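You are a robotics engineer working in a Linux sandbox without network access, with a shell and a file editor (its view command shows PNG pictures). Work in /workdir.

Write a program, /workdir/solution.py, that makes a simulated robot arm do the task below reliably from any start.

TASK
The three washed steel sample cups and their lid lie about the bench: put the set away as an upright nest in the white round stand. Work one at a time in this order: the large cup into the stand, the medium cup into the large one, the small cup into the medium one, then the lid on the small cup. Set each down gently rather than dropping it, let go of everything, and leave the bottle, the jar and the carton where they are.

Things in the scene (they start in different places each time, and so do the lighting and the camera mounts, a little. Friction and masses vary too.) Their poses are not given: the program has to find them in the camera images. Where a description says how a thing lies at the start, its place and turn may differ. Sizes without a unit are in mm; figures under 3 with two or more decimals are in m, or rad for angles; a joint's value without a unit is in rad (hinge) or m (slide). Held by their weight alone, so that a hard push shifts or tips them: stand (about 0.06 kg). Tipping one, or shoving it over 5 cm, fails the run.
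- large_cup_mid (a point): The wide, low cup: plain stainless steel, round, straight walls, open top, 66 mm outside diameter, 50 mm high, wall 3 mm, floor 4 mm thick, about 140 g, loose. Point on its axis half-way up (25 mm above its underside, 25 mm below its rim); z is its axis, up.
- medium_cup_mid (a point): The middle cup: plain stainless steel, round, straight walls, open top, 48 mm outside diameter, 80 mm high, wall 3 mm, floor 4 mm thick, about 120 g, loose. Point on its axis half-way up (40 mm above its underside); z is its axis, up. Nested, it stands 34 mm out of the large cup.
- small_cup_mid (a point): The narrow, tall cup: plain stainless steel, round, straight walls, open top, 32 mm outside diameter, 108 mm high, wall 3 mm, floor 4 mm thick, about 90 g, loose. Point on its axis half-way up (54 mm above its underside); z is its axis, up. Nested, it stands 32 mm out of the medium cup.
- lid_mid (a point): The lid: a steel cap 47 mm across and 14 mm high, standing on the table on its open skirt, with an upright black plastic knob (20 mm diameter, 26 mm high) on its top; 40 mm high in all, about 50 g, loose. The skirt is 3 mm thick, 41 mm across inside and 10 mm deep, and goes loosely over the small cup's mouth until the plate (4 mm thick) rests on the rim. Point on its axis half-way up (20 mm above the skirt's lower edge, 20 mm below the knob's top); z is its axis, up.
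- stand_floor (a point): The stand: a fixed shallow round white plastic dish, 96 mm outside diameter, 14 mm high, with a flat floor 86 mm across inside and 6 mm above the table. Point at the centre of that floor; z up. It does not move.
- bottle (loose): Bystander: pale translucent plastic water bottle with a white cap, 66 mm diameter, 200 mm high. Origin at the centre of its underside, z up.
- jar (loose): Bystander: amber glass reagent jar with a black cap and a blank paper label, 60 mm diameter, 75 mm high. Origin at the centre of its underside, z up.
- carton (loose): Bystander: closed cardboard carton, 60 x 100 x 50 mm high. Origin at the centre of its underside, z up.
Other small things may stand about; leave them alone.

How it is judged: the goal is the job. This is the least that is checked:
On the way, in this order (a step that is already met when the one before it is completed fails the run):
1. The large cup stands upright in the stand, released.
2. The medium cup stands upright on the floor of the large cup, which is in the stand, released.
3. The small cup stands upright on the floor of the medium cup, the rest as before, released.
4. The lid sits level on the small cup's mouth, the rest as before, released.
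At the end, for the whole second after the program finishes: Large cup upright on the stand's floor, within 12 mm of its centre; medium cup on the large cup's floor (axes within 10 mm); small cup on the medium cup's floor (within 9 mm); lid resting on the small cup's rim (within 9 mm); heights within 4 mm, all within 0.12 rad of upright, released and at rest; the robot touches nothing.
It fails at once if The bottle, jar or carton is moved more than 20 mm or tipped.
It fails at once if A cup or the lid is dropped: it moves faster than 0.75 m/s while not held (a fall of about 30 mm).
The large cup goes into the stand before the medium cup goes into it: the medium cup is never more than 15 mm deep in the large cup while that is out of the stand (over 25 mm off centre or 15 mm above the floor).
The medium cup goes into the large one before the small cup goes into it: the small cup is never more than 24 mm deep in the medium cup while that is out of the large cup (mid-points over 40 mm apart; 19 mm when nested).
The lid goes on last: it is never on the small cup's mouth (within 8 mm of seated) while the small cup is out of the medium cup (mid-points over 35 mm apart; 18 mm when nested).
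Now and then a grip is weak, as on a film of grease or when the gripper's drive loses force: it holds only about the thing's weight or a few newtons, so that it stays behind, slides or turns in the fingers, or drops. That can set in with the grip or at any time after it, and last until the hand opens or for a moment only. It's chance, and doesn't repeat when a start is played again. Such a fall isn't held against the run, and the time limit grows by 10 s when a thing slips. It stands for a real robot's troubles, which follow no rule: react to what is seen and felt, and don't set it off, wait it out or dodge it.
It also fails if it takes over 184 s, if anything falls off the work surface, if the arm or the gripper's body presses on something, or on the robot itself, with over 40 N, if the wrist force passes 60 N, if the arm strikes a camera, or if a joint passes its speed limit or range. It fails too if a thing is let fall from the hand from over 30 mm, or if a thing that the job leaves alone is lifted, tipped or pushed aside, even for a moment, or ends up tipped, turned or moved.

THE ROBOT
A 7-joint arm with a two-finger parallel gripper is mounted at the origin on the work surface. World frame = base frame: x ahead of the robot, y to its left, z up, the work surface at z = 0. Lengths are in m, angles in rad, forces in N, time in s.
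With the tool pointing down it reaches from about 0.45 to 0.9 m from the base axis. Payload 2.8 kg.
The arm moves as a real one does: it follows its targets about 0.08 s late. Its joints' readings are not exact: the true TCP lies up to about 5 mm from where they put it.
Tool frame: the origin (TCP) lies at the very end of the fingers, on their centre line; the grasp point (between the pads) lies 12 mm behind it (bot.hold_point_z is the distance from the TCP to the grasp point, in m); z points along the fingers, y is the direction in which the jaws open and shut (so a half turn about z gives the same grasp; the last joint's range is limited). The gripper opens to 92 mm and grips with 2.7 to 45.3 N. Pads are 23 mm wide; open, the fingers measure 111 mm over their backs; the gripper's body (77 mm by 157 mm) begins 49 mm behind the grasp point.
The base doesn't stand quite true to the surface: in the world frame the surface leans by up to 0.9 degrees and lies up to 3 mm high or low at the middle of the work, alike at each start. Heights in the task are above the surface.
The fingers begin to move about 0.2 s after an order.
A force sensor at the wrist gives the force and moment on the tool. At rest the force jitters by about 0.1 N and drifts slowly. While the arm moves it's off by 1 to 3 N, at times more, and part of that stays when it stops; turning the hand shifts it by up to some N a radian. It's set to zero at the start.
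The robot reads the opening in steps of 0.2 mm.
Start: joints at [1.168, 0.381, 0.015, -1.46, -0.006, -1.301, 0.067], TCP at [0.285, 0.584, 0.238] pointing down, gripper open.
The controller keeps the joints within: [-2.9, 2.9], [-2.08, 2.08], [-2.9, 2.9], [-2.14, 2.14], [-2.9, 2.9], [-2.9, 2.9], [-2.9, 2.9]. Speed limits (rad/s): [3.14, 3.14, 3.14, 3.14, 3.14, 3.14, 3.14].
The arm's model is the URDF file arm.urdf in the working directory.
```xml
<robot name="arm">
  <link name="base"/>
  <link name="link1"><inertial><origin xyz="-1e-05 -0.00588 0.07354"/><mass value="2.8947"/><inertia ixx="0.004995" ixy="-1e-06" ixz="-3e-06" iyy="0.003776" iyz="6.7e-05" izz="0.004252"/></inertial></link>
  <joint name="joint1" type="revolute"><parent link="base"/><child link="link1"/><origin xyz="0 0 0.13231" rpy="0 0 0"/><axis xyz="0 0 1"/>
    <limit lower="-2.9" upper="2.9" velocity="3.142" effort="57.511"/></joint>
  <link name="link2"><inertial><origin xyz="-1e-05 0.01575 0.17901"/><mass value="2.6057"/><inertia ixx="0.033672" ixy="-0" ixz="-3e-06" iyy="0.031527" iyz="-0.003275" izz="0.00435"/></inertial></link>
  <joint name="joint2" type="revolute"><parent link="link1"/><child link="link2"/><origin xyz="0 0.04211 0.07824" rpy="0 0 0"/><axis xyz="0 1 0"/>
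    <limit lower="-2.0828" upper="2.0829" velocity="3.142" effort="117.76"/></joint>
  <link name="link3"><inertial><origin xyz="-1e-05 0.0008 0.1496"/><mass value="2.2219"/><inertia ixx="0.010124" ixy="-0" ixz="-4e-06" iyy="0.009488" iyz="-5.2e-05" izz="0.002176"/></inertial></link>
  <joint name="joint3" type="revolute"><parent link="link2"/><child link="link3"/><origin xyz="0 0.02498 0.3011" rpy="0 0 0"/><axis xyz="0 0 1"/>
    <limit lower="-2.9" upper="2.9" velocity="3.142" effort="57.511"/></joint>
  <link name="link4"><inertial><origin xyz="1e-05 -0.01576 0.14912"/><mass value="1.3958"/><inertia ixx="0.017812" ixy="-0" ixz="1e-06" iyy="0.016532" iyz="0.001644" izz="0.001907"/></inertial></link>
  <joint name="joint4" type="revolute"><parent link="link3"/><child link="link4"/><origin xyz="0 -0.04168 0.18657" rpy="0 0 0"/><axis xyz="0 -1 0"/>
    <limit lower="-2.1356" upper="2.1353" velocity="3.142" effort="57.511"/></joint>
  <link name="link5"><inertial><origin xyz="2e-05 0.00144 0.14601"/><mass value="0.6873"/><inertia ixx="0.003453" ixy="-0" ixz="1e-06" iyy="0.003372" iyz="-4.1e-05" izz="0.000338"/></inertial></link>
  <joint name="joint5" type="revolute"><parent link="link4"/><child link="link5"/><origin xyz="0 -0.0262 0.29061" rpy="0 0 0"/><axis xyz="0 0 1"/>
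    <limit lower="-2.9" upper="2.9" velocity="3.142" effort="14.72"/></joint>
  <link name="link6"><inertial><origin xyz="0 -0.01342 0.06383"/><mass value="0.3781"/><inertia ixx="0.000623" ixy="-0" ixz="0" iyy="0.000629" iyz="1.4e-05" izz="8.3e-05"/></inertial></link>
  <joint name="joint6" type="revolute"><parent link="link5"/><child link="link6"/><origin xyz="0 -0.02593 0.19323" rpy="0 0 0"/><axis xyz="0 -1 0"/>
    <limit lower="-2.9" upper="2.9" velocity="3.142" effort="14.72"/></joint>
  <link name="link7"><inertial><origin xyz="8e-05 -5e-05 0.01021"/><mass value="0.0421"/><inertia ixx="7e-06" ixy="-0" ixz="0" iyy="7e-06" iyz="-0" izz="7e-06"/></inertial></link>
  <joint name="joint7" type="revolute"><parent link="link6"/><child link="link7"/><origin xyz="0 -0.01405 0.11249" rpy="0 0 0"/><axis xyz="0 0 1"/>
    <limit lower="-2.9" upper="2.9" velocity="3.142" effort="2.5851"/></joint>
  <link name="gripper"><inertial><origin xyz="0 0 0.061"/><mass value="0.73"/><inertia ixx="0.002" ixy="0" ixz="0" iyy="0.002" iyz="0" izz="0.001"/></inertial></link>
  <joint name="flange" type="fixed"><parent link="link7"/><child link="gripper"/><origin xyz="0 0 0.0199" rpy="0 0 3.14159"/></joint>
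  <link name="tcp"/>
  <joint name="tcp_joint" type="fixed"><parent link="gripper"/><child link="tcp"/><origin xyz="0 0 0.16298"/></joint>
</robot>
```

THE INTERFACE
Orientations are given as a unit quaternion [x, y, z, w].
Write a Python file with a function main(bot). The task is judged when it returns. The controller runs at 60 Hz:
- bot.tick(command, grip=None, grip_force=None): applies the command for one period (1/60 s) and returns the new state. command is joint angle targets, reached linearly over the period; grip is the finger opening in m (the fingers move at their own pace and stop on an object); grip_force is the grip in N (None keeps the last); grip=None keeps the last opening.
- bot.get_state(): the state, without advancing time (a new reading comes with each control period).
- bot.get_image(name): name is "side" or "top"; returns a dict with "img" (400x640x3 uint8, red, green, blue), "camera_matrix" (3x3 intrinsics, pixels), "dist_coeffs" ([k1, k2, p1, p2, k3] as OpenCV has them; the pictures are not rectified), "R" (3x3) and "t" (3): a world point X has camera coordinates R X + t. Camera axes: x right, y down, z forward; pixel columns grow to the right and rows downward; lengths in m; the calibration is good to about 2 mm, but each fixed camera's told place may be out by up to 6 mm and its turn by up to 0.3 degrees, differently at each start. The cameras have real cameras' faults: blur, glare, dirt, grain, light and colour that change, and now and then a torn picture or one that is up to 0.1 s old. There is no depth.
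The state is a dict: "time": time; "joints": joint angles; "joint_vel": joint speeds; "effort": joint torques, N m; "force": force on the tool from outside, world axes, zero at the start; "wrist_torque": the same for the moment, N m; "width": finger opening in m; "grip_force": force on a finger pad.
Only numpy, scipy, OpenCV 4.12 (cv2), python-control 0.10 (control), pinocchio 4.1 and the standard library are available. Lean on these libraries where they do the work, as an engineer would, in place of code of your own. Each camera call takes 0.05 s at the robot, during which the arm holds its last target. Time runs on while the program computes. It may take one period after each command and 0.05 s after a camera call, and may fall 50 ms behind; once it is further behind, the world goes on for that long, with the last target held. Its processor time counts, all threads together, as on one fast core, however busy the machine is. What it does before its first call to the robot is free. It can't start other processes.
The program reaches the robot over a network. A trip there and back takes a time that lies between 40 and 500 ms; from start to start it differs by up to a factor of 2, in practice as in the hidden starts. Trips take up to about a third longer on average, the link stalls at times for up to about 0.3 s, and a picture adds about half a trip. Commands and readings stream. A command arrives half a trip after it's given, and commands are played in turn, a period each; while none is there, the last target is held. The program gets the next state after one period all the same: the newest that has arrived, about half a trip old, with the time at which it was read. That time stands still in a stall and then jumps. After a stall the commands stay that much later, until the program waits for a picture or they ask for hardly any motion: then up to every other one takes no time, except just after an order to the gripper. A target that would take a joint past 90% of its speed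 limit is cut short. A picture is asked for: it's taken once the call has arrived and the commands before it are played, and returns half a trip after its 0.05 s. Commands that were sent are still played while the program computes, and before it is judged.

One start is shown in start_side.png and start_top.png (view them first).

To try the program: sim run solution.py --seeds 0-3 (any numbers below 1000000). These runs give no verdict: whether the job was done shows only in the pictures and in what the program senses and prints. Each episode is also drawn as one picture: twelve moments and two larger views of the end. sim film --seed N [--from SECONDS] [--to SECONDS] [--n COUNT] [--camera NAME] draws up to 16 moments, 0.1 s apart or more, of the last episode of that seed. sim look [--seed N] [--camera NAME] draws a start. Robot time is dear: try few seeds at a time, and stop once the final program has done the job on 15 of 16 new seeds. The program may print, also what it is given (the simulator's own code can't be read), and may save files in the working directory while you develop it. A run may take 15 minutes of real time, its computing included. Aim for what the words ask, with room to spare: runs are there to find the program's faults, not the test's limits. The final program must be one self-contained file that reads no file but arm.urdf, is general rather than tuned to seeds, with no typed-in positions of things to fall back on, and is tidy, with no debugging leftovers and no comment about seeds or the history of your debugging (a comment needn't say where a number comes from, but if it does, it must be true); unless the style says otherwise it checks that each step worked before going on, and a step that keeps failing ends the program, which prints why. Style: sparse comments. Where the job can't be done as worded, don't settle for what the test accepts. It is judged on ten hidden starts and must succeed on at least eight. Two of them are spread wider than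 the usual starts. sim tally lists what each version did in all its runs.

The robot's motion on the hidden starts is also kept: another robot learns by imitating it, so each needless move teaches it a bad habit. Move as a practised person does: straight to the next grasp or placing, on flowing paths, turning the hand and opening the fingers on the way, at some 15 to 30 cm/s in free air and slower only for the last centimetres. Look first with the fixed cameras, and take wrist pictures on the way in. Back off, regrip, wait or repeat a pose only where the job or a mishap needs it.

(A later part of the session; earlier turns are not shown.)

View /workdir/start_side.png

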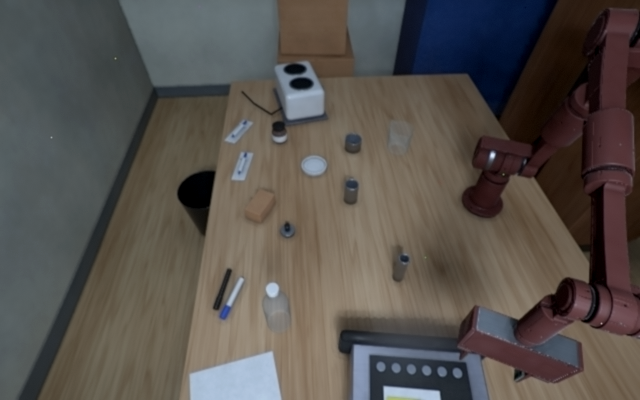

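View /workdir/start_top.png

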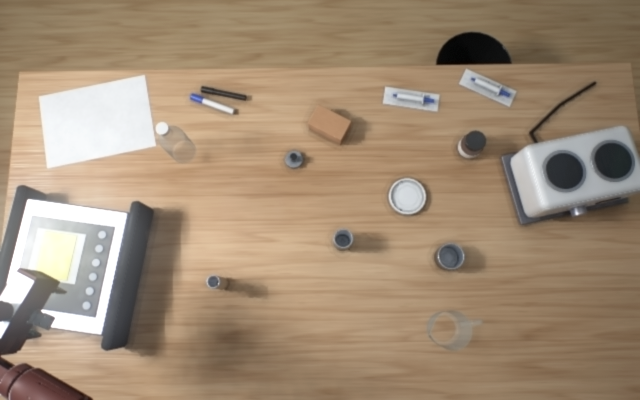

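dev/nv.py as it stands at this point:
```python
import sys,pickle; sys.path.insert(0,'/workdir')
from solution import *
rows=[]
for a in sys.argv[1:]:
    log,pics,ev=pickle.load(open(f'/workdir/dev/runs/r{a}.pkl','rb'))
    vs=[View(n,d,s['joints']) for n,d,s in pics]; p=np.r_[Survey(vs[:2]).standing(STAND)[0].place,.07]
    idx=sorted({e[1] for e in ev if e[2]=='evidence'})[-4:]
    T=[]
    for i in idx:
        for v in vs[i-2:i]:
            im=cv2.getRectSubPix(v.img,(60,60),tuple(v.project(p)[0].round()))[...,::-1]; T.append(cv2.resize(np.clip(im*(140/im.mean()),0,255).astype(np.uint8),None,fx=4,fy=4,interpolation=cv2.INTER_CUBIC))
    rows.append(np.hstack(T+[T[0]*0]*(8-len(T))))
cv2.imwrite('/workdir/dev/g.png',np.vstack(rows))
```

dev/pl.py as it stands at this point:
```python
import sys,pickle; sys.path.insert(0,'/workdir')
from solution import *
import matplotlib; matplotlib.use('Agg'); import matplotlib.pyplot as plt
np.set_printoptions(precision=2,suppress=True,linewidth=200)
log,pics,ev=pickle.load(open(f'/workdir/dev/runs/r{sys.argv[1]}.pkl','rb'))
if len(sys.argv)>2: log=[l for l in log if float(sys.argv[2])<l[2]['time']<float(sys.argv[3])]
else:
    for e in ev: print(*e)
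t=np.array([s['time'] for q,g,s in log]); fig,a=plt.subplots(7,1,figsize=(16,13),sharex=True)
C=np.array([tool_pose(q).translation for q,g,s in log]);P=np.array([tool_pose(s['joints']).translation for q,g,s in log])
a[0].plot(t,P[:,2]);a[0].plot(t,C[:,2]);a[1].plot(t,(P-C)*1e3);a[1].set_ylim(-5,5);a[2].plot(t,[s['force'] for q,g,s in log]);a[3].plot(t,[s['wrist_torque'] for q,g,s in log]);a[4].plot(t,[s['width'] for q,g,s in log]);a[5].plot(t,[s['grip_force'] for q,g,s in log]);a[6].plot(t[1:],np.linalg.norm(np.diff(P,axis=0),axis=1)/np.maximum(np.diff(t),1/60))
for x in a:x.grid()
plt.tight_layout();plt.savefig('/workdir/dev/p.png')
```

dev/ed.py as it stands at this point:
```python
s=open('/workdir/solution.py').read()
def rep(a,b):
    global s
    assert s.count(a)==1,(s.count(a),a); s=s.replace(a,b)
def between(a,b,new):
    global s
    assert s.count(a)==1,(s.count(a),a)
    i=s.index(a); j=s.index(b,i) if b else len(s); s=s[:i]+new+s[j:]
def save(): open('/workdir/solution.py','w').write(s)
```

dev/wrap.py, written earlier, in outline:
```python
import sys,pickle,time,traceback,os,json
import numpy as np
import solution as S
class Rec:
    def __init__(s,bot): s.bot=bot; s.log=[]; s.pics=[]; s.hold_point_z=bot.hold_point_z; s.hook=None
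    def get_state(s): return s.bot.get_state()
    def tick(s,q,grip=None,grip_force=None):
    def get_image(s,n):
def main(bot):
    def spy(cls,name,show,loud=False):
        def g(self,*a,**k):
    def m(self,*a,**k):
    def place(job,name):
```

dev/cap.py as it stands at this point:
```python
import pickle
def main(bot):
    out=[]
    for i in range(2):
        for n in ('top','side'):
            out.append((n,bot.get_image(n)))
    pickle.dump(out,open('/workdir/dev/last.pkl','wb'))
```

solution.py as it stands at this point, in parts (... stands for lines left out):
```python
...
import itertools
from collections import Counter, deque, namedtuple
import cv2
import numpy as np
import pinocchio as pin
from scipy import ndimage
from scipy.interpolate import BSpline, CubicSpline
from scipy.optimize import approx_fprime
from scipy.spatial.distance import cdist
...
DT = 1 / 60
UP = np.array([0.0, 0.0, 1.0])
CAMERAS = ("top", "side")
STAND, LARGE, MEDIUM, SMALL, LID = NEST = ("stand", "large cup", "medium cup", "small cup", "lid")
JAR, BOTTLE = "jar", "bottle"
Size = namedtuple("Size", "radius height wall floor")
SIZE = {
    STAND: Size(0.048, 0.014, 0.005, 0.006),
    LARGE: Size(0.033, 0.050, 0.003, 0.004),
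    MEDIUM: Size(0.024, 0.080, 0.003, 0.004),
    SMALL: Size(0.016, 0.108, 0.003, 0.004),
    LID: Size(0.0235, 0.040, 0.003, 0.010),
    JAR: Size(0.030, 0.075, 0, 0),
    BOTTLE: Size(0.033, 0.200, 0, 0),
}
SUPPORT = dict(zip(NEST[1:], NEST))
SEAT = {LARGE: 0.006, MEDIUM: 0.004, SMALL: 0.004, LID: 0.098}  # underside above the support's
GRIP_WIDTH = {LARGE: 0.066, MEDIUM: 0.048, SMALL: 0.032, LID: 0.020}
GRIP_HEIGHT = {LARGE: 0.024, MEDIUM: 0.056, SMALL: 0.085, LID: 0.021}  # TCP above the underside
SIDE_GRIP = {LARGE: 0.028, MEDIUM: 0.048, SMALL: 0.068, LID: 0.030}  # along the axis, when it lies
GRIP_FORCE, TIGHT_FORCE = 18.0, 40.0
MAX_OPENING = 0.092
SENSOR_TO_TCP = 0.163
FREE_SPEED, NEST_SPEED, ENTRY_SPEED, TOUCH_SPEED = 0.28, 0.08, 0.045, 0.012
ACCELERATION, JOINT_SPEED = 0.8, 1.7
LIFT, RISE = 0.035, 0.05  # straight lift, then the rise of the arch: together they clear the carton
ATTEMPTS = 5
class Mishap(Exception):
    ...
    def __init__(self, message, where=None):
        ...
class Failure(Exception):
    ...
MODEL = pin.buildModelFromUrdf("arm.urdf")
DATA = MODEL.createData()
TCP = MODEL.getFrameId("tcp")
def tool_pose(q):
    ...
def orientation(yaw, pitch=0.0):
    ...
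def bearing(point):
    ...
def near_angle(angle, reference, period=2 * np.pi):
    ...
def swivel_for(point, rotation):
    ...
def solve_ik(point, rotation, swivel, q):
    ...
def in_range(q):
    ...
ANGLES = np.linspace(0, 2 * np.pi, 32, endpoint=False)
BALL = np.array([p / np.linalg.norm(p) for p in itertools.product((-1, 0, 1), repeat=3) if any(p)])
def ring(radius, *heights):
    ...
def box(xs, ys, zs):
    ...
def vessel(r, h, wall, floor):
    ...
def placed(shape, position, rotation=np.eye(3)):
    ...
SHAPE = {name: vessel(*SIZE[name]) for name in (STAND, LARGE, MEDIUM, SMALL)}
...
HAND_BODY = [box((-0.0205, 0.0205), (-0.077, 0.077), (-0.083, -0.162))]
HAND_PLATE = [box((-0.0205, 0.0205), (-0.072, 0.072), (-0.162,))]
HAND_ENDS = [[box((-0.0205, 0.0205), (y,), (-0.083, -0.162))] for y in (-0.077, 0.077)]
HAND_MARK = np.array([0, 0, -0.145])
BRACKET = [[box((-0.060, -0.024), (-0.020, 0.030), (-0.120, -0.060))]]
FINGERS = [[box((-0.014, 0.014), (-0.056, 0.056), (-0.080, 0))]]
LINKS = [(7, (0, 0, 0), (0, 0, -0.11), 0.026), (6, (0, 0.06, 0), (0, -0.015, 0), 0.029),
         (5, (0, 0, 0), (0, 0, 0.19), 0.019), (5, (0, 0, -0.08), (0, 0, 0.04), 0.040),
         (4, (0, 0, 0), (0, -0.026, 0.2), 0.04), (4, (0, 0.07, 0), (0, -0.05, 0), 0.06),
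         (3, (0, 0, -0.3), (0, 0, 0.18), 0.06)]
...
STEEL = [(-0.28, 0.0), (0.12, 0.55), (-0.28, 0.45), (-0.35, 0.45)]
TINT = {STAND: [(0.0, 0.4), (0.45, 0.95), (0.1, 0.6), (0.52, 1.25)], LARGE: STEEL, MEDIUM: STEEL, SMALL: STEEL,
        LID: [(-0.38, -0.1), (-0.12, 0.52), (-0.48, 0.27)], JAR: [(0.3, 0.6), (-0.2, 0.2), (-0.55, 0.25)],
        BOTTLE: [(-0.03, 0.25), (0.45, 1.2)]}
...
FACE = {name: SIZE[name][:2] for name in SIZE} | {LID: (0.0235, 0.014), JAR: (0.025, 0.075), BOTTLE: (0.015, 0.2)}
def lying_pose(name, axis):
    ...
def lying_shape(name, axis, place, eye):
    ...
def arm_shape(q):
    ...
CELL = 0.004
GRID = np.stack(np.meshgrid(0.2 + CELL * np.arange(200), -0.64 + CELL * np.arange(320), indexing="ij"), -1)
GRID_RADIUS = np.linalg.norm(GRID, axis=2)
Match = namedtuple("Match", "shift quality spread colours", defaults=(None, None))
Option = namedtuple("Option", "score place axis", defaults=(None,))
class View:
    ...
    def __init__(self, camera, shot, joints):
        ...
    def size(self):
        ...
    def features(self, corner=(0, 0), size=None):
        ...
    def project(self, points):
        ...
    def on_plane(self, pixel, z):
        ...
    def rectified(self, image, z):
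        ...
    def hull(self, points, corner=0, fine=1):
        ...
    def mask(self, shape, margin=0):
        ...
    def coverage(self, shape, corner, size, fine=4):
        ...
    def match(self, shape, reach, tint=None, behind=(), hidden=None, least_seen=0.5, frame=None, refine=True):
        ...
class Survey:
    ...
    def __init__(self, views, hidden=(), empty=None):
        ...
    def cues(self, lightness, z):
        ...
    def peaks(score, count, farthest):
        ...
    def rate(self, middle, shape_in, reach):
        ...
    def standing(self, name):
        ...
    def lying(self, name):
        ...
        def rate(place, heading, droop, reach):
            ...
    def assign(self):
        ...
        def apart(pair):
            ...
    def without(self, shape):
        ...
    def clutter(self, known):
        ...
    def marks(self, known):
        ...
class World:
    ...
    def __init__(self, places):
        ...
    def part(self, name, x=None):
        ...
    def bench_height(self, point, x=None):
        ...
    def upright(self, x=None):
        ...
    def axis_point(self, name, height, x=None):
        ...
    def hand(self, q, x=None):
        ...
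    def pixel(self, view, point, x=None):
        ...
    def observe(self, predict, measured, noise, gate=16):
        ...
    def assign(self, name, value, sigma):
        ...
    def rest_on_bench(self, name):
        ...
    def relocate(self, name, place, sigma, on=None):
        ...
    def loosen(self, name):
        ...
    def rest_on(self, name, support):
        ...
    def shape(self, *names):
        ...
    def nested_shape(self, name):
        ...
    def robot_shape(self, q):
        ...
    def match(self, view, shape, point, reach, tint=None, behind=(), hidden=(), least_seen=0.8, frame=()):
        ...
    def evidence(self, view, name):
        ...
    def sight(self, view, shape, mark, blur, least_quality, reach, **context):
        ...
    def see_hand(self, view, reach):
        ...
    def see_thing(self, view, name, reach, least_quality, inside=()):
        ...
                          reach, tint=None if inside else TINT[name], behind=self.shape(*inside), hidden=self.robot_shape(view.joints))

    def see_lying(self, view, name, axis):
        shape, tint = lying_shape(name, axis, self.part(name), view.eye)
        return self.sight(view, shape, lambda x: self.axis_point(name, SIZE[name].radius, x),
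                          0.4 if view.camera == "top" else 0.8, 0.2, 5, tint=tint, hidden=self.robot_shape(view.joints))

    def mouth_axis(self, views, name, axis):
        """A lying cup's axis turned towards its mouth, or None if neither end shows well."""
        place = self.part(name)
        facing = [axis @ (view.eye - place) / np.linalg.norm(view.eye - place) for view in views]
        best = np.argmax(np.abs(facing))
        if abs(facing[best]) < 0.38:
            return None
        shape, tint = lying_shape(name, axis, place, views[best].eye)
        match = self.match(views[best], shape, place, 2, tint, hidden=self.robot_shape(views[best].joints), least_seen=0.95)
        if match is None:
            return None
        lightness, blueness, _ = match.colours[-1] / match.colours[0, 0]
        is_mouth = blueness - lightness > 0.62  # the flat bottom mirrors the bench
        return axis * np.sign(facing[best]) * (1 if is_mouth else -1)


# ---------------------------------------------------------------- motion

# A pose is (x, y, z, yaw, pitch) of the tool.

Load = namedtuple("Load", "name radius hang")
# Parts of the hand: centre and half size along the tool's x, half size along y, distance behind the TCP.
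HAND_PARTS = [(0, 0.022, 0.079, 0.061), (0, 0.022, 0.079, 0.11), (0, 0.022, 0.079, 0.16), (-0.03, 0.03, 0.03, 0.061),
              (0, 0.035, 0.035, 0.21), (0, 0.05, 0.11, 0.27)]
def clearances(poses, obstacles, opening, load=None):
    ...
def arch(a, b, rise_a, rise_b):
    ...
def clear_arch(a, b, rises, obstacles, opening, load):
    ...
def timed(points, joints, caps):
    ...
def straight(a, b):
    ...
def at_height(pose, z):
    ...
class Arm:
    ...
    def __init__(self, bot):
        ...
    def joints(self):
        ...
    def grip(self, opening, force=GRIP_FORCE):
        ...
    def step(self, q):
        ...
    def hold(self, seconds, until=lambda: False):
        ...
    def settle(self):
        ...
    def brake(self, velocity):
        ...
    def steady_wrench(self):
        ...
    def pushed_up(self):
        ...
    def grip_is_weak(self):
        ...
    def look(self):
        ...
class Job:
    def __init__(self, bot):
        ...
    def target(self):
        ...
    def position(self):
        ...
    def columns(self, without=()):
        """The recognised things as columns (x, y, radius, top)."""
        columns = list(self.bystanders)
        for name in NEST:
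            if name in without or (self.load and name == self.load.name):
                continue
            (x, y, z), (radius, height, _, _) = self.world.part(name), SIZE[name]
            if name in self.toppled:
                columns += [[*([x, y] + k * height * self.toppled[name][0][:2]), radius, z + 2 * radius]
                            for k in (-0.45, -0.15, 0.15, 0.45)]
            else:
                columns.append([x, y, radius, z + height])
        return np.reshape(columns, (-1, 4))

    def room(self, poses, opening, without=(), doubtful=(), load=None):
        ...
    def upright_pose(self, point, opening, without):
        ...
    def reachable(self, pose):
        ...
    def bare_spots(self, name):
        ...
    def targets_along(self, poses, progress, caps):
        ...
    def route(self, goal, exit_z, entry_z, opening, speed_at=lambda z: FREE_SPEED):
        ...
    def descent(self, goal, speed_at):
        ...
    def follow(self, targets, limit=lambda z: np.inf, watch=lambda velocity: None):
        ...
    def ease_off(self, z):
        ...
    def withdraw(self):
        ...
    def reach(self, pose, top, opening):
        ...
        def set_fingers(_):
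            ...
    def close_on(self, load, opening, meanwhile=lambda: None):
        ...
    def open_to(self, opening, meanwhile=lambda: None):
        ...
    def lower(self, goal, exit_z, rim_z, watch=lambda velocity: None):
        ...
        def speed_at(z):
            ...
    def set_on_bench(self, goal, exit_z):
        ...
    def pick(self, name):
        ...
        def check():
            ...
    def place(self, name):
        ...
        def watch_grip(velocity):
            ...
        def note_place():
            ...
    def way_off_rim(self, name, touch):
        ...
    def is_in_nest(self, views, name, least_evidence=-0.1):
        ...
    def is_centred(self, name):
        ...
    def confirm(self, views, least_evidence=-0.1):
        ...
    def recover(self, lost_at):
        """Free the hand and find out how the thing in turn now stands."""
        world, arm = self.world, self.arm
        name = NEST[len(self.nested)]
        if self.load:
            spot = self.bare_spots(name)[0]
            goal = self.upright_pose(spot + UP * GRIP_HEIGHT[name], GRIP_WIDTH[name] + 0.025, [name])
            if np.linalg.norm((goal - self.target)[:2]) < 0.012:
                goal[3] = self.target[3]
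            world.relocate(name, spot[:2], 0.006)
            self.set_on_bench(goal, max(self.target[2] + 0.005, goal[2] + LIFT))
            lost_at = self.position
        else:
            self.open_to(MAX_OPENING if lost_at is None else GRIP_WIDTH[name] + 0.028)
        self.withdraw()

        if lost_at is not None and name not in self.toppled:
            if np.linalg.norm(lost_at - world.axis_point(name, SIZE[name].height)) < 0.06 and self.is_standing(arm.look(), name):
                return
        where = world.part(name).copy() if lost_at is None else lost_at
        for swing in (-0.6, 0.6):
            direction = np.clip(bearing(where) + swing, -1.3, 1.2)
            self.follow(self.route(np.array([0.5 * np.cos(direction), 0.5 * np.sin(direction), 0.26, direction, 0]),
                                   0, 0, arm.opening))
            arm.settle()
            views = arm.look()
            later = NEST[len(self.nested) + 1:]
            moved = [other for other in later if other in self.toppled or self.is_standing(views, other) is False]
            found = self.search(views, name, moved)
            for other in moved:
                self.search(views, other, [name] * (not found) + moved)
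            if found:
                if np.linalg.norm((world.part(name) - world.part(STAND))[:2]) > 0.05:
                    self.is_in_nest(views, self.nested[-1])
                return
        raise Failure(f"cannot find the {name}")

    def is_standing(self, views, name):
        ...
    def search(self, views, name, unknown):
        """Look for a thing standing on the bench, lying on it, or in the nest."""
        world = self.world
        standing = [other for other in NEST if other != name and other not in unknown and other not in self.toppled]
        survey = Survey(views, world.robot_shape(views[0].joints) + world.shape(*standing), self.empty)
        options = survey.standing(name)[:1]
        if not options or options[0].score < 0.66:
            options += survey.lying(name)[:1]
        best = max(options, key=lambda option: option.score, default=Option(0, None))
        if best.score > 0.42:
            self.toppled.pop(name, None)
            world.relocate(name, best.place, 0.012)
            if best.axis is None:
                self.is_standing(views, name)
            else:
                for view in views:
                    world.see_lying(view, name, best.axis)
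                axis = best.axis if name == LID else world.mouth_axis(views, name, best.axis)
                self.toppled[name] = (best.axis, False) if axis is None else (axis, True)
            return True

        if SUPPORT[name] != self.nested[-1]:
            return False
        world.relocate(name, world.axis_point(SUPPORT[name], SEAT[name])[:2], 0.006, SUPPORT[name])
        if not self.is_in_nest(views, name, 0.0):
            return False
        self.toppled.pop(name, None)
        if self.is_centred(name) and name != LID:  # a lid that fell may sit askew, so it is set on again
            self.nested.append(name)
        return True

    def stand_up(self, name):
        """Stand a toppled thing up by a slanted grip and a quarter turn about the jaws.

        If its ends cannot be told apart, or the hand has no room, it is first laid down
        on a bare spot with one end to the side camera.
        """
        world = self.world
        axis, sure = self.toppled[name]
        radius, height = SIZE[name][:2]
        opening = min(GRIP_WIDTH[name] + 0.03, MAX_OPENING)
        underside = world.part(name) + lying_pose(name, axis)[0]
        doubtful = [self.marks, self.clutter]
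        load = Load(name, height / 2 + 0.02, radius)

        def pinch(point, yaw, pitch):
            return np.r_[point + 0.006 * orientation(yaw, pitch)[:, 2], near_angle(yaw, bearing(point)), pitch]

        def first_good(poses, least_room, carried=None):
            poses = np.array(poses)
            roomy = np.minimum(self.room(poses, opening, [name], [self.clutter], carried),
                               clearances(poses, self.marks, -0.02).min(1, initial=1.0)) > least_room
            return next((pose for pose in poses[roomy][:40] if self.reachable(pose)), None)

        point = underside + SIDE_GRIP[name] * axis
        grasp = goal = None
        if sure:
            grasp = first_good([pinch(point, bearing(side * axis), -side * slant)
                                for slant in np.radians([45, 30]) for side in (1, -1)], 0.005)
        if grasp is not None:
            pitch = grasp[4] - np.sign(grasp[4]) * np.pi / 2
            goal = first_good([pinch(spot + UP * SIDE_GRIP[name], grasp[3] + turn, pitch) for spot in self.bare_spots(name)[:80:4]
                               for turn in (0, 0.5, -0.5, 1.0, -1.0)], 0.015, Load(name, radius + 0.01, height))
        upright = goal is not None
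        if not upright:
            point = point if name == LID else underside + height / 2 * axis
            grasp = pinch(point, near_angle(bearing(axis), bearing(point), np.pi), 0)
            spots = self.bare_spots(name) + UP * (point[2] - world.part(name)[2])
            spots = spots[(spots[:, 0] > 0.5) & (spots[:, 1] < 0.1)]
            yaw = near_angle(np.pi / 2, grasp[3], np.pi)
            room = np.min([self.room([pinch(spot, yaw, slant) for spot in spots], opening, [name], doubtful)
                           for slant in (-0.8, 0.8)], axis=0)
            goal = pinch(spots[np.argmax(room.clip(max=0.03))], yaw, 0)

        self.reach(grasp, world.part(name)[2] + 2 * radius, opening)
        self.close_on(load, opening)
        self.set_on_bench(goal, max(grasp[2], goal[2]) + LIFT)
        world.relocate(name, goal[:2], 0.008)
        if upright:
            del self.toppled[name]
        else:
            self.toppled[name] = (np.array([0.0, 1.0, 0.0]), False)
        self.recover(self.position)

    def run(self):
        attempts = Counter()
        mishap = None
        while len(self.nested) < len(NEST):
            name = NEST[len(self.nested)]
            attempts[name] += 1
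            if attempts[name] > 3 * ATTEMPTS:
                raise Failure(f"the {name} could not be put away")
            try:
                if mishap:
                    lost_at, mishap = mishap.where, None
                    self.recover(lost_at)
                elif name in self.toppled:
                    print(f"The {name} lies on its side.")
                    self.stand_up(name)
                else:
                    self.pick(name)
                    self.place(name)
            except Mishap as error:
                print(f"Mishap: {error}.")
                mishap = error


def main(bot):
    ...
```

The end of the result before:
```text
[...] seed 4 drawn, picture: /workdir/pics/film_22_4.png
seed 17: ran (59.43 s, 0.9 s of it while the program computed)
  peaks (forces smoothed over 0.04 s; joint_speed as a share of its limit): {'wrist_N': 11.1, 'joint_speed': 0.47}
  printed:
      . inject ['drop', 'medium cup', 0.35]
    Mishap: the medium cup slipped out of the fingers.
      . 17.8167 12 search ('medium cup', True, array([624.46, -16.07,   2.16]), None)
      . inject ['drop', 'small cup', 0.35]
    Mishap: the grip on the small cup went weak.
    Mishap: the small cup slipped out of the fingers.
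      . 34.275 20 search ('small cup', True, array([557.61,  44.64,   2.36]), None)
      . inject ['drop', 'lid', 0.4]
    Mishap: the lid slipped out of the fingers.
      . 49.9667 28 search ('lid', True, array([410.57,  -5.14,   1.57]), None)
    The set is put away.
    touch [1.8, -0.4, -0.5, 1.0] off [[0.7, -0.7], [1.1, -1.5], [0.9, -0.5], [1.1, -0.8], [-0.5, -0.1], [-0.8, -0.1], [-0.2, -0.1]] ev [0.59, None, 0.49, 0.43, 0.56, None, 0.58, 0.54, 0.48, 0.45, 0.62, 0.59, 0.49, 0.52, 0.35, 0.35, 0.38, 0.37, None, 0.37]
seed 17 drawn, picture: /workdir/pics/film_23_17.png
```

```bash
cd /workdir; sim film --seed 4 --from 17 --to 32 --n 16 --camera side; cp pics/part_4_0.png dev/a.png 2>/dev/null; sim film --seed 4 --from 46 --to 70 --n 16 --camera side; python dev/nv.py 4 17;  python dev/pl.py 4 | grep -E "standing|lying" | tail -12; ls -t pics | head -3
```

View /workdir/dev/g.png

```text
picture: /workdir/pics/part_1_4.png
picture: /workdir/pics/part_2_4.png
0 2 standing ('lid', [(0.61, array([ 0.36, -0.3 ])), (0.46, array([ 0.85, -0.18]))])
0 2 standing ('jar', [(0.71, array([ 0.72, -0.37])), (0.42, array([0.53, 0.  ]))])
0 2 standing ('bottle', [(0.75, array([0.68, 0.34])), (0.29, array([ 0.65, -0.3 ]))])
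17.825 12 standing ('medium cup', [(0.26, array([ 0.72, -0.29])), (0.23, array([0.25, 0.54]))])
17.825 12 lying ('medium cup', [(0.71, array([0.7 , 0.07]), array([ 0.63,  0.78, -0.  ])), (0.25, array([0.24, 0.52]), array([-0.97,  0.26, -0.  ]))])
30.225 16 standing ('medium cup', [(0.57, array([ 0.49, -0.24])), (0.22, array([ 0.66, -0.52]))])
30.225 16 lying ('medium cup', [(0.35, array([ 0.49, -0.26]), array([ 0.16,  0.99, -0.  ])), (0.21, array([0.23, 0.52]), array([-0.59,  0.81, -0.  ]))])
47.0417 24 standing ('small cup', [(0.21, array([0.26, 0.54])), (0.17, array([0.42, 0.39]))])
47.0417 24 lying ('small cup', [(0.74, array([0.6, 0.3]), array([ 0.05,  1.  , -0.  ])), (0.13, array([0.22, 0.52]), array([-0.41,  0.91, -0.  ]))])
58.875 26 standing ('small cup', [(0.36, array([0.69, 0.31])), (0.35, array([0.72, 0.38]))])
58.875 26 lying ('small cup', [(0.73, array([ 0.66, -0.08]), array([ 0.,  1., -0.])), (0.12, array([0.23, 0.51]), array([-0.45,  0.89, -0.  ]))])
86.5167 36 standing ('lid', [(0.66, array([ 0.55, -0.02])), (0.25, array([0.76, 0.41]))])
part_2_4.png
part_1_4.png
film_23_17.png
```

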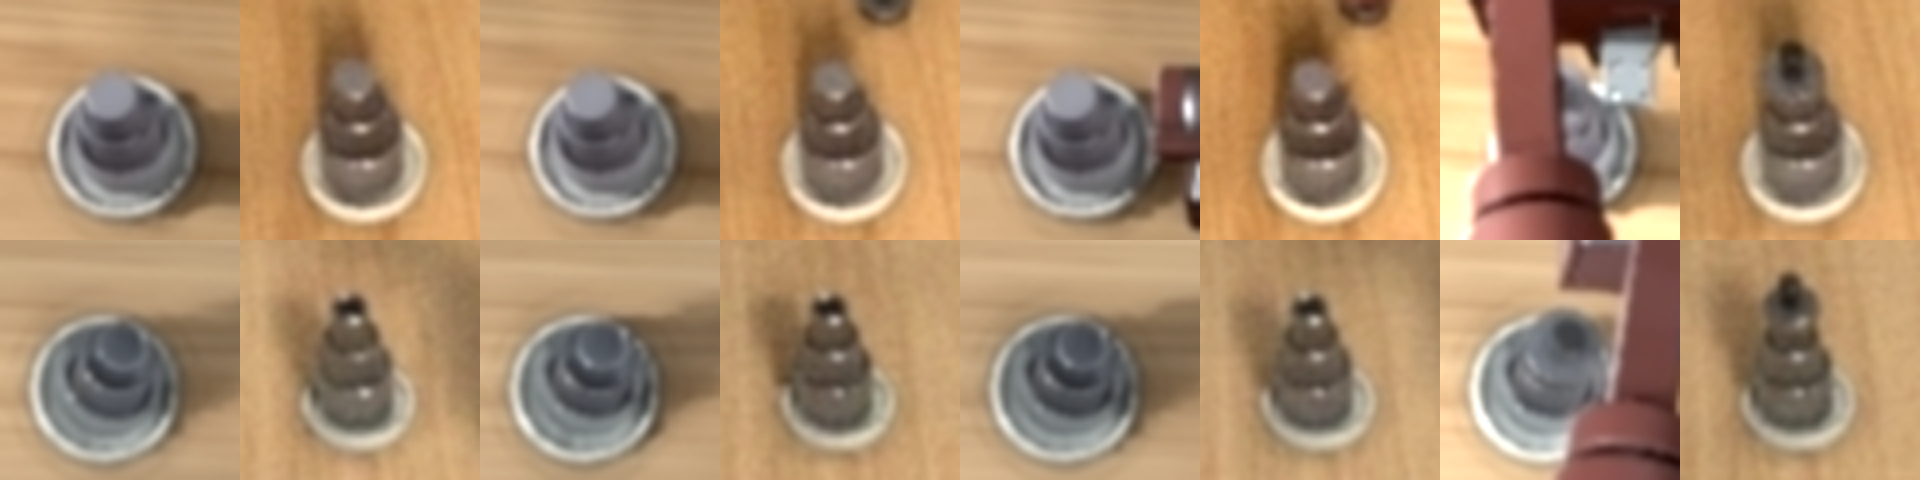

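```bash
cd /workdir; cp dev/runs/r4.pkl dev/data/inv4.pkl; python - <<'E'
import sys,pickle; sys.path.insert(0,'/workdir')
from solution import *
np.set_printoptions(precision=2,suppress=True,linewidth=200)
L=lambda f:pickle.load(open(f'/workdir/dev/data/{f}.pkl','rb'))[1]
a=L('inv4');T=[[],[]]
for pics,i,p in ((a,10,(.696,.067,.02)),(a,22,(.597,.30,.02)),(a,24,(.665,-.08,.02)),(L('drop4'),-2,(.67,-.01,.02)),(L('drop23'),-2,(.62,-.06,.02)),(L('drop17'),-2,(.71,.08,.02))):
    for c in (0,1):
        n,d,s=pics[i+c]; v=View(n,d,s['joints']); im=cv2.getRectSubPix(v.img,(53,53),tuple(v.project(np.array(p))[0].round()))[...,::-1]
        T[c].append(cv2.resize(np.clip(im*(150/im.mean()),0,255).astype(np.uint8),None,fx=6,fy=6,interpolation=cv2.INTER_CUBIC))
cv2.imwrite('dev/g.png',np.vstack([np.hstack(t) for t in T]))
E
```

View /workdir/dev/g.png

View /workdir/pics/part_2_4.png

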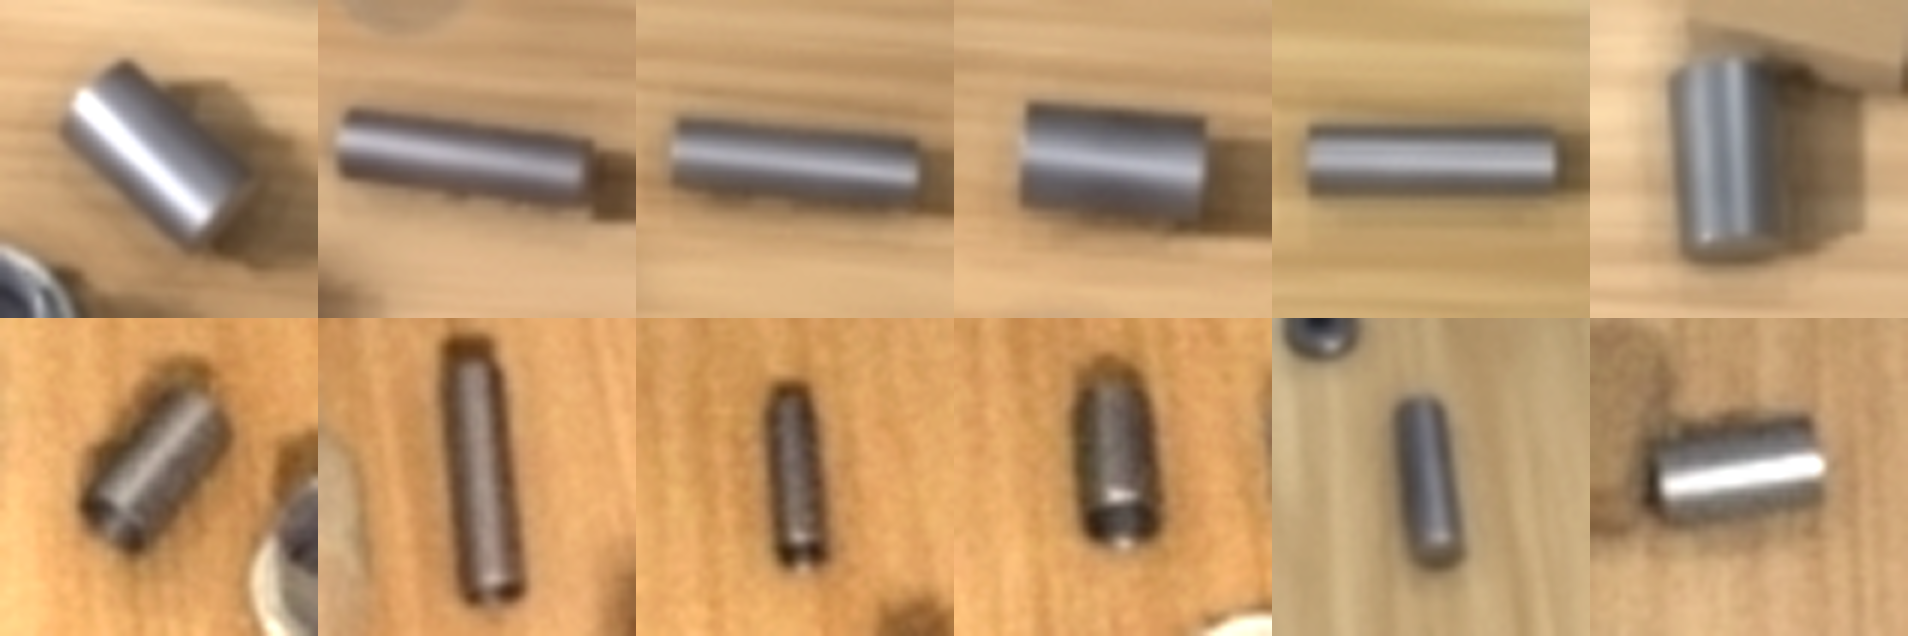

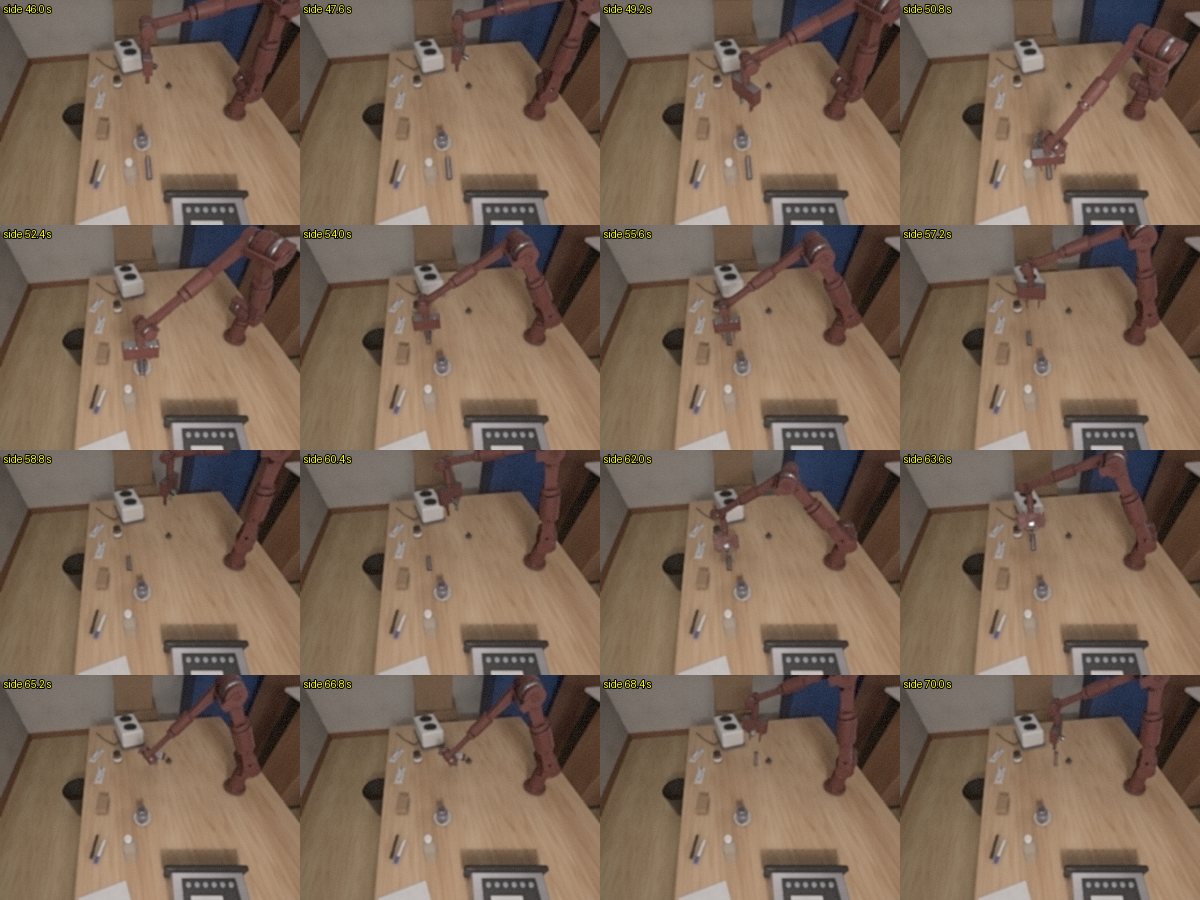

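```bash
cd /workdir; python - <<'E'
import sys; sys.path.insert(0,'dev')
from ed import *
between("    def mouth_axis(","# ---------------------------------------------------------------- motion",'''    def colours_at(self, view, points):
        """Features at some points, relative to the brightness round them. None if hidden."""
        pixels = np.array([self.pixel(view, point) for point in points])
        u, v = np.clip(pixels.round().astype(int), 0, view.size - 1).T
        if view.mask(self.robot_shape(view.joints), 2)[v, u].any():
            return None
        ambient = np.median(view.features(pixels[0] - 20, np.array([41, 41]))[..., 0])
        return np.array([view.features(pixel, np.ones(2, int))[0, 0] for pixel in pixels]) / ambient

    def mouth_axis(self, views, name, axis):
        """A lying cup's axis turned towards its mouth, or None if neither end shows well.

        The flat bottom mirrors the bench evenly; a mouth is dark with a grey streak below.
        """
        radius, height = SIZE[name][:2]
        view, middle = views[1], self.axis_point(name, radius)
        facing = axis @ (view.eye - middle) / np.linalg.norm(view.eye - middle)
        axis = axis * np.sign(facing)
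        points = [middle + axis * height / 2 + radius * (np.cross(UP, axis) * a + UP * b)
                  for a, b in ((0, -0.5), (-0.55, 0), (0.55, 0))]
        colours = self.colours_at(view, points)
        if abs(facing) < 0.5 or colours is None:
            return None
        self.cue = colours
        return axis if colours[0, 0] - colours[1:, 0].mean() + 0.5 * colours[0, 1] > 0.13 else -axis

    def is_upside_down(self, views, name):
        """Whether a standing cup shows an even, flat top instead of a dark mouth."""
        radius, height = SIZE[name][:2]
        samples = [self.colours_at(view, ring(0.5 * radius, 0)[::4] + self.axis_point(name, height)) for view in views]
        self.cue = samples
        return False


''')
rep('''                self.is_standing(views, name)
            else:
                for view in views:
                    world.see_lying(view, name, best.axis)
                axis = best.axis if name == LID else world.mouth_axis(views, name, best.axis)
                self.toppled[name] = (best.axis, False) if axis is None else (axis, True)
            return True
''','''                self.is_standing(views, name)
                if name != LID and world.is_upside_down(views, name):
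                    self.toppled[name] = (-UP, True)
                return True
            for view in views:
                world.see_lying(view, name, best.axis)
            if name == LID:
                axis = best.axis
            elif sure and abs(laid @ best.axis) > 0.9:
                axis = best.axis * np.sign(laid @ best.axis)
            else:
                axis = world.mouth_axis(views, name, best.axis)
            self.toppled[name] = (best.axis, False) if axis is None else (axis, True)
            return True
''')
rep('''            self.toppled.pop(name, None)
            world.relocate(name, best.place, 0.012)''','''            laid, sure = self.toppled.pop(name, (None, False))
            world.relocate(name, best.place, 0.012)''')
rep('''            if name in self.toppled:
                columns +=''','''            if name in self.toppled and self.toppled[name][0][2] > -1:
                columns +=''')
between("    def stand_up(","    def run(self)",'''    def turn_over(self, name):
        """One move towards standing a toppled thing up.

        A slanted grip and a quarter turn about the jaws stand a lying thing up, or lay an
        upside-down cup on its side. One whose top cannot be told, or that leaves the hand
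        no room, is first laid on a bare spot with one end to the side camera.
        """
        world = self.world
        axis, sure = self.toppled[name]
        radius, height = SIZE[name][:2]
        opening = min(GRIP_WIDTH[name] + 0.03, MAX_OPENING)
        place, slant = world.part(name).copy(), np.pi / 4

        def pinch(point, yaw, pitch):
            return np.r_[point + 0.006 * orientation(yaw, pitch)[:, 2], near_angle(yaw, bearing(point)), pitch]

        def room(poses, load=None):
            return np.minimum(self.room(poses, opening, [name], [self.clutter], load),
                              clearances(poses, self.marks, -0.02).min(1, initial=1.0))

        def first_good(poses, least_room, load=None):
            poses = np.array(poses)
            return next(filter(self.reachable, poses[room(poses, load) > least_room][:40]), None)

        def laid_down(lift, yaw, pitch):
            spots = np.array([spot + UP * lift for spot in self.bare_spots(name) if spot[0] > 0.5 and spot[1] < 0.1])
            if not len(spots):
                raise Failure(f"there is no room to lay the {name} down")
            yaw = near_angle(np.pi / 2, yaw, np.pi)
            least = np.minimum(*(room([pinch(spot, yaw, lean) for spot in spots]) for lean in (-slant, slant)))
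            return pinch(spots[np.argmax(least.clip(max=0.03))], yaw, pitch)

        grasp = goal = result = None
        if axis[2] == -1:
            top = place[2] + height
            grasp = first_good([pinch(place + UP * SIDE_GRIP[name], bearing(place) + np.pi / 2 + turn, lean)
                                for turn in (0, -0.4, 0.4, -0.8, 0.8) for lean in (slant, -slant)], 0.005)
            if grasp is None:
                raise Failure(f"the {name} is upside down with no room to turn it")
            goal = laid_down(radius, grasp[3], -grasp[4])
            result = (np.sign(goal[4]) * orientation(goal[3])[:, 0], True)
        else:
            top, underside = place[2] + 2 * radius, place + lying_pose(name, axis)[0]
            point = underside + SIDE_GRIP[name] * axis
            if sure:
                grasp = first_good([pinch(point, bearing(side * axis), -side * lean)
                                    for lean in (slant, 0.55) for side in (1, -1)], 0.005)
            if grasp is not None:
                goal = first_good([pinch(spot + UP * SIDE_GRIP[name], grasp[3] + turn, grasp[4] - np.sign(grasp[4]) * np.pi / 2)
                                   for spot in self.bare_spots(name)[:80:4] for turn in (0, 0.5, -0.5, 1.0, -1.0)],
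                                  0.015, Load(name, radius + 0.01, height))
            if goal is None:
                point = point if name == LID else underside + height / 2 * axis
                grasp = pinch(point, near_angle(bearing(axis), bearing(point) + 0.3, np.pi), 0)
                goal = laid_down(point[2] - place[2], grasp[3], 0)
                result = (orientation(goal[3])[:, 0], False)

        self.reach(grasp, top, opening)
        self.close_on(Load(name, height / 2 + 0.02, radius), opening)
        self.toppled[name] = (axis, False)
        self.set_on_bench(goal, max(grasp[2], goal[2]) + LIFT)
        world.relocate(name, goal[:2], 0.008)
        self.toppled[name] = result
        if result is None:
            del self.toppled[name]
        self.recover(None)

''')
rep('''                    print(f"The {name} lies on its side.")
                    self.stand_up(name)''','''                    print(f"The {name} has fallen over: turning it.")
                    self.turn_over(name)''')
rep('''        else:
            self.open_to(MAX_OPENING if lost_at is None else GRIP_WIDTH[name] + 0.028)''','''        elif arm.opening < GRIP_WIDTH[name]:
            self.open_to(max(arm.state["width"], GRIP_WIDTH[name]) + 0.028)''')
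save()
E
cat > dev/lay.py <<'E'
import sys,pickle,traceback,json
import numpy as np
sys.path.insert(0,'/workdir'); sys.path.insert(0,'/workdir/dev')
import solution as S
from solution import *
from wrap import Rec
np.set_printoptions(precision=2,suppress=True,linewidth=200)
def main(bot):
    r=Rec(bot); out=[]
    import copy
    try:
        j=Job(r); a=j.arm
        j.follow(j.route(np.array([.55,.05,.15,.3,0]),0,0,.092)); a.settle()
        for v in a.look(): j.world.see_hand(v,7)
        j.calibrated=True
        for name in json.load(open('/workdir/dev/names.json')):
            j.nested=list(NEST[:NEST.index(name)]); j.toppled[name]=(-UP,True)
            for step in range(4):
                j.turn_over(name); print(a.state['time'],name,j.toppled.get(name),j.world.part(name))
                views=[View(n,d,s['joints']) for n,d,s in r.pics[-2:]]
                out.append((name,j.toppled.get(name),views,copy.deepcopy(j.world)))
                if name not in j.toppled: break
    except Exception: print(traceback.format_exc())
    pickle.dump(out,open('/workdir/dev/last.pkl','wb'))
E
echo '["small cup","medium cup"]' > dev/names.json; for s in 1 13 22; do sim run dev/lay.py --seeds $s; mv dev/last.pkl dev/data/lay$s.pkl; done
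```

```text
seed 1: ran (62.33 s, 1.45 s of it while the program computed)
  peaks (forces smoothed over 0.04 s; joint_speed as a share of its limit): {'wrist_N': 19.32, 'joint_speed': 0.63}
  printed:
    15.3167 small cup (array([-0., -1.,  0.]), True) [0.67 0.07 0.  ]
    25.3 small cup (array([-0.05, -1.  ,  0.  ]), True) [0.67 0.08 0.  ]
    37.25 small cup None [ 0.44 -0.22 -0.  ]
    49.3917 medium cup (array([ 0.05,  1.  , -0.  ]), True) [0.61 0.01 0.  ]
    60.8833 medium cup None [ 0.61 -0.06  0.  ]
seed 1 drawn, picture: /workdir/pics/film_24_1.png
1 run
seed 13: ran (25.11 s, 0.49 s of it while the program computed)
  peaks (forces smoothed over 0.04 s; joint_speed as a share of its limit): {'wrist_N': 10.38, 'joint_speed': 0.56}
  printed:
    15.8167 small cup (array([-0., -1.,  0.]), True) [ 0.5  -0.07  0.  ]
    Traceback (most recent call last):
      File "/workdir/dev/lay.py", line 19, in main
        j.turn_over(name); print(a.state['time'],name,j.toppled.get(name),j.world.part(name))
        ~~~~~~~~~~~^^^^^^
      File "/workdir/solution.py", line 1232, in turn_over
        self.recover(None)
        ~~~~~~~~~~~~^^^^^^
      File "/workdir/solution.py", line 1099, in recover
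        self.withdraw()
        ~~~~~~~~~~~~~^^
      File "/workdir/solution.py", line 910, in withdraw
        self.follow(self.route(goal, start[2] + LIFT, 0, self.arm.opening))
                    ~~~~~~~~~~^^^^^^^^^^^^^^^^^^^^^^^^^^^^^^^^^^^^^^^^^^^^
      File "/workdir/solution.py", line 870, in route
        return self.targets_along(poses, np.pad(progress, (len(up), len(down)), mode="edge"), caps)
               ~~~~~~~~~~~~~~~~~~^^^^^^^^^^^^^^^^^^^^^^^^^^^^^^^^^^^^^^^^^^^^^^^^^^^^^^^^^^^^^^^^^^
      File "/workdir/solution.py", line 855, in targets_along
        raise Failure(f"the joints' ranges do not allow going to {poses[-1, :3].round(3)}")
    solution.Failure: the joints' ranges do not allow going to [ 0.38 -0.35  0.15]
seed 13 drawn, picture: /workdir/pics/film_25_13.png
1 run
seed 22: ran (20.63 s, 0.62 s of it while the program computed)
  peaks (forces smoothed over 0.04 s; joint_speed as a share of its limit): {'wrist_N': 10.67, 'joint_speed': 0.56}
  printed:
    16.125 small cup (array([-0., -1.,  0.]), True) [ 0.5  -0.03  0.  ]
    Traceback (most recent call last):
      File "/workdir/dev/lay.py", line 19, in main
        j.turn_over(name); print(a.state['time'],name,j.toppled.get(name),j.world.part(name))
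        ~~~~~~~~~~~^^^^^^
      File "/workdir/solution.py", line 1227, in turn_over
        self.set_on_bench(goal, max(grasp[2], goal[2]) + LIFT)
        ~~~~~~~~~~~~~~~~~^^^^^^^^^^^^^^^^^^^^^^^^^^^^^^^^^^^^^
      File "/workdir/solution.py", line 968, in set_on_bench
        touch = self.lower(goal, exit_z, goal[2] + 0.02)
      File "/workdir/solution.py", line 962, in lower
        targets = self.route(at_height(goal, goal[2] - 0.006), exit_z, max(rim_z + 0.016, self.load.hang + LIFT),
      File "/workdir/solution.py", line 870, in route
        return self.targets_along(poses, np.pad(progress, (len(up), len(down)), mode="edge"), caps)
               ~~~~~~~~~~~~~~~~~~^^^^^^^^^^^^^^^^^^^^^^^^^^^^^^^^^^^^^^^^^^^^^^^^^^^^^^^^^^^^^^^^^^
      File "/workdir/solution.py", line 855, in targets_along
        raise Failure(f"the joints' ranges do not allow going to {poses[-1, :3].round(3)}")
    solution.Failure: the joints' ranges do not allow going to [ 0.41 -0.29  0.06]
seed 22 drawn, picture: /workdir/pics/film_26_22.png
1 run
```

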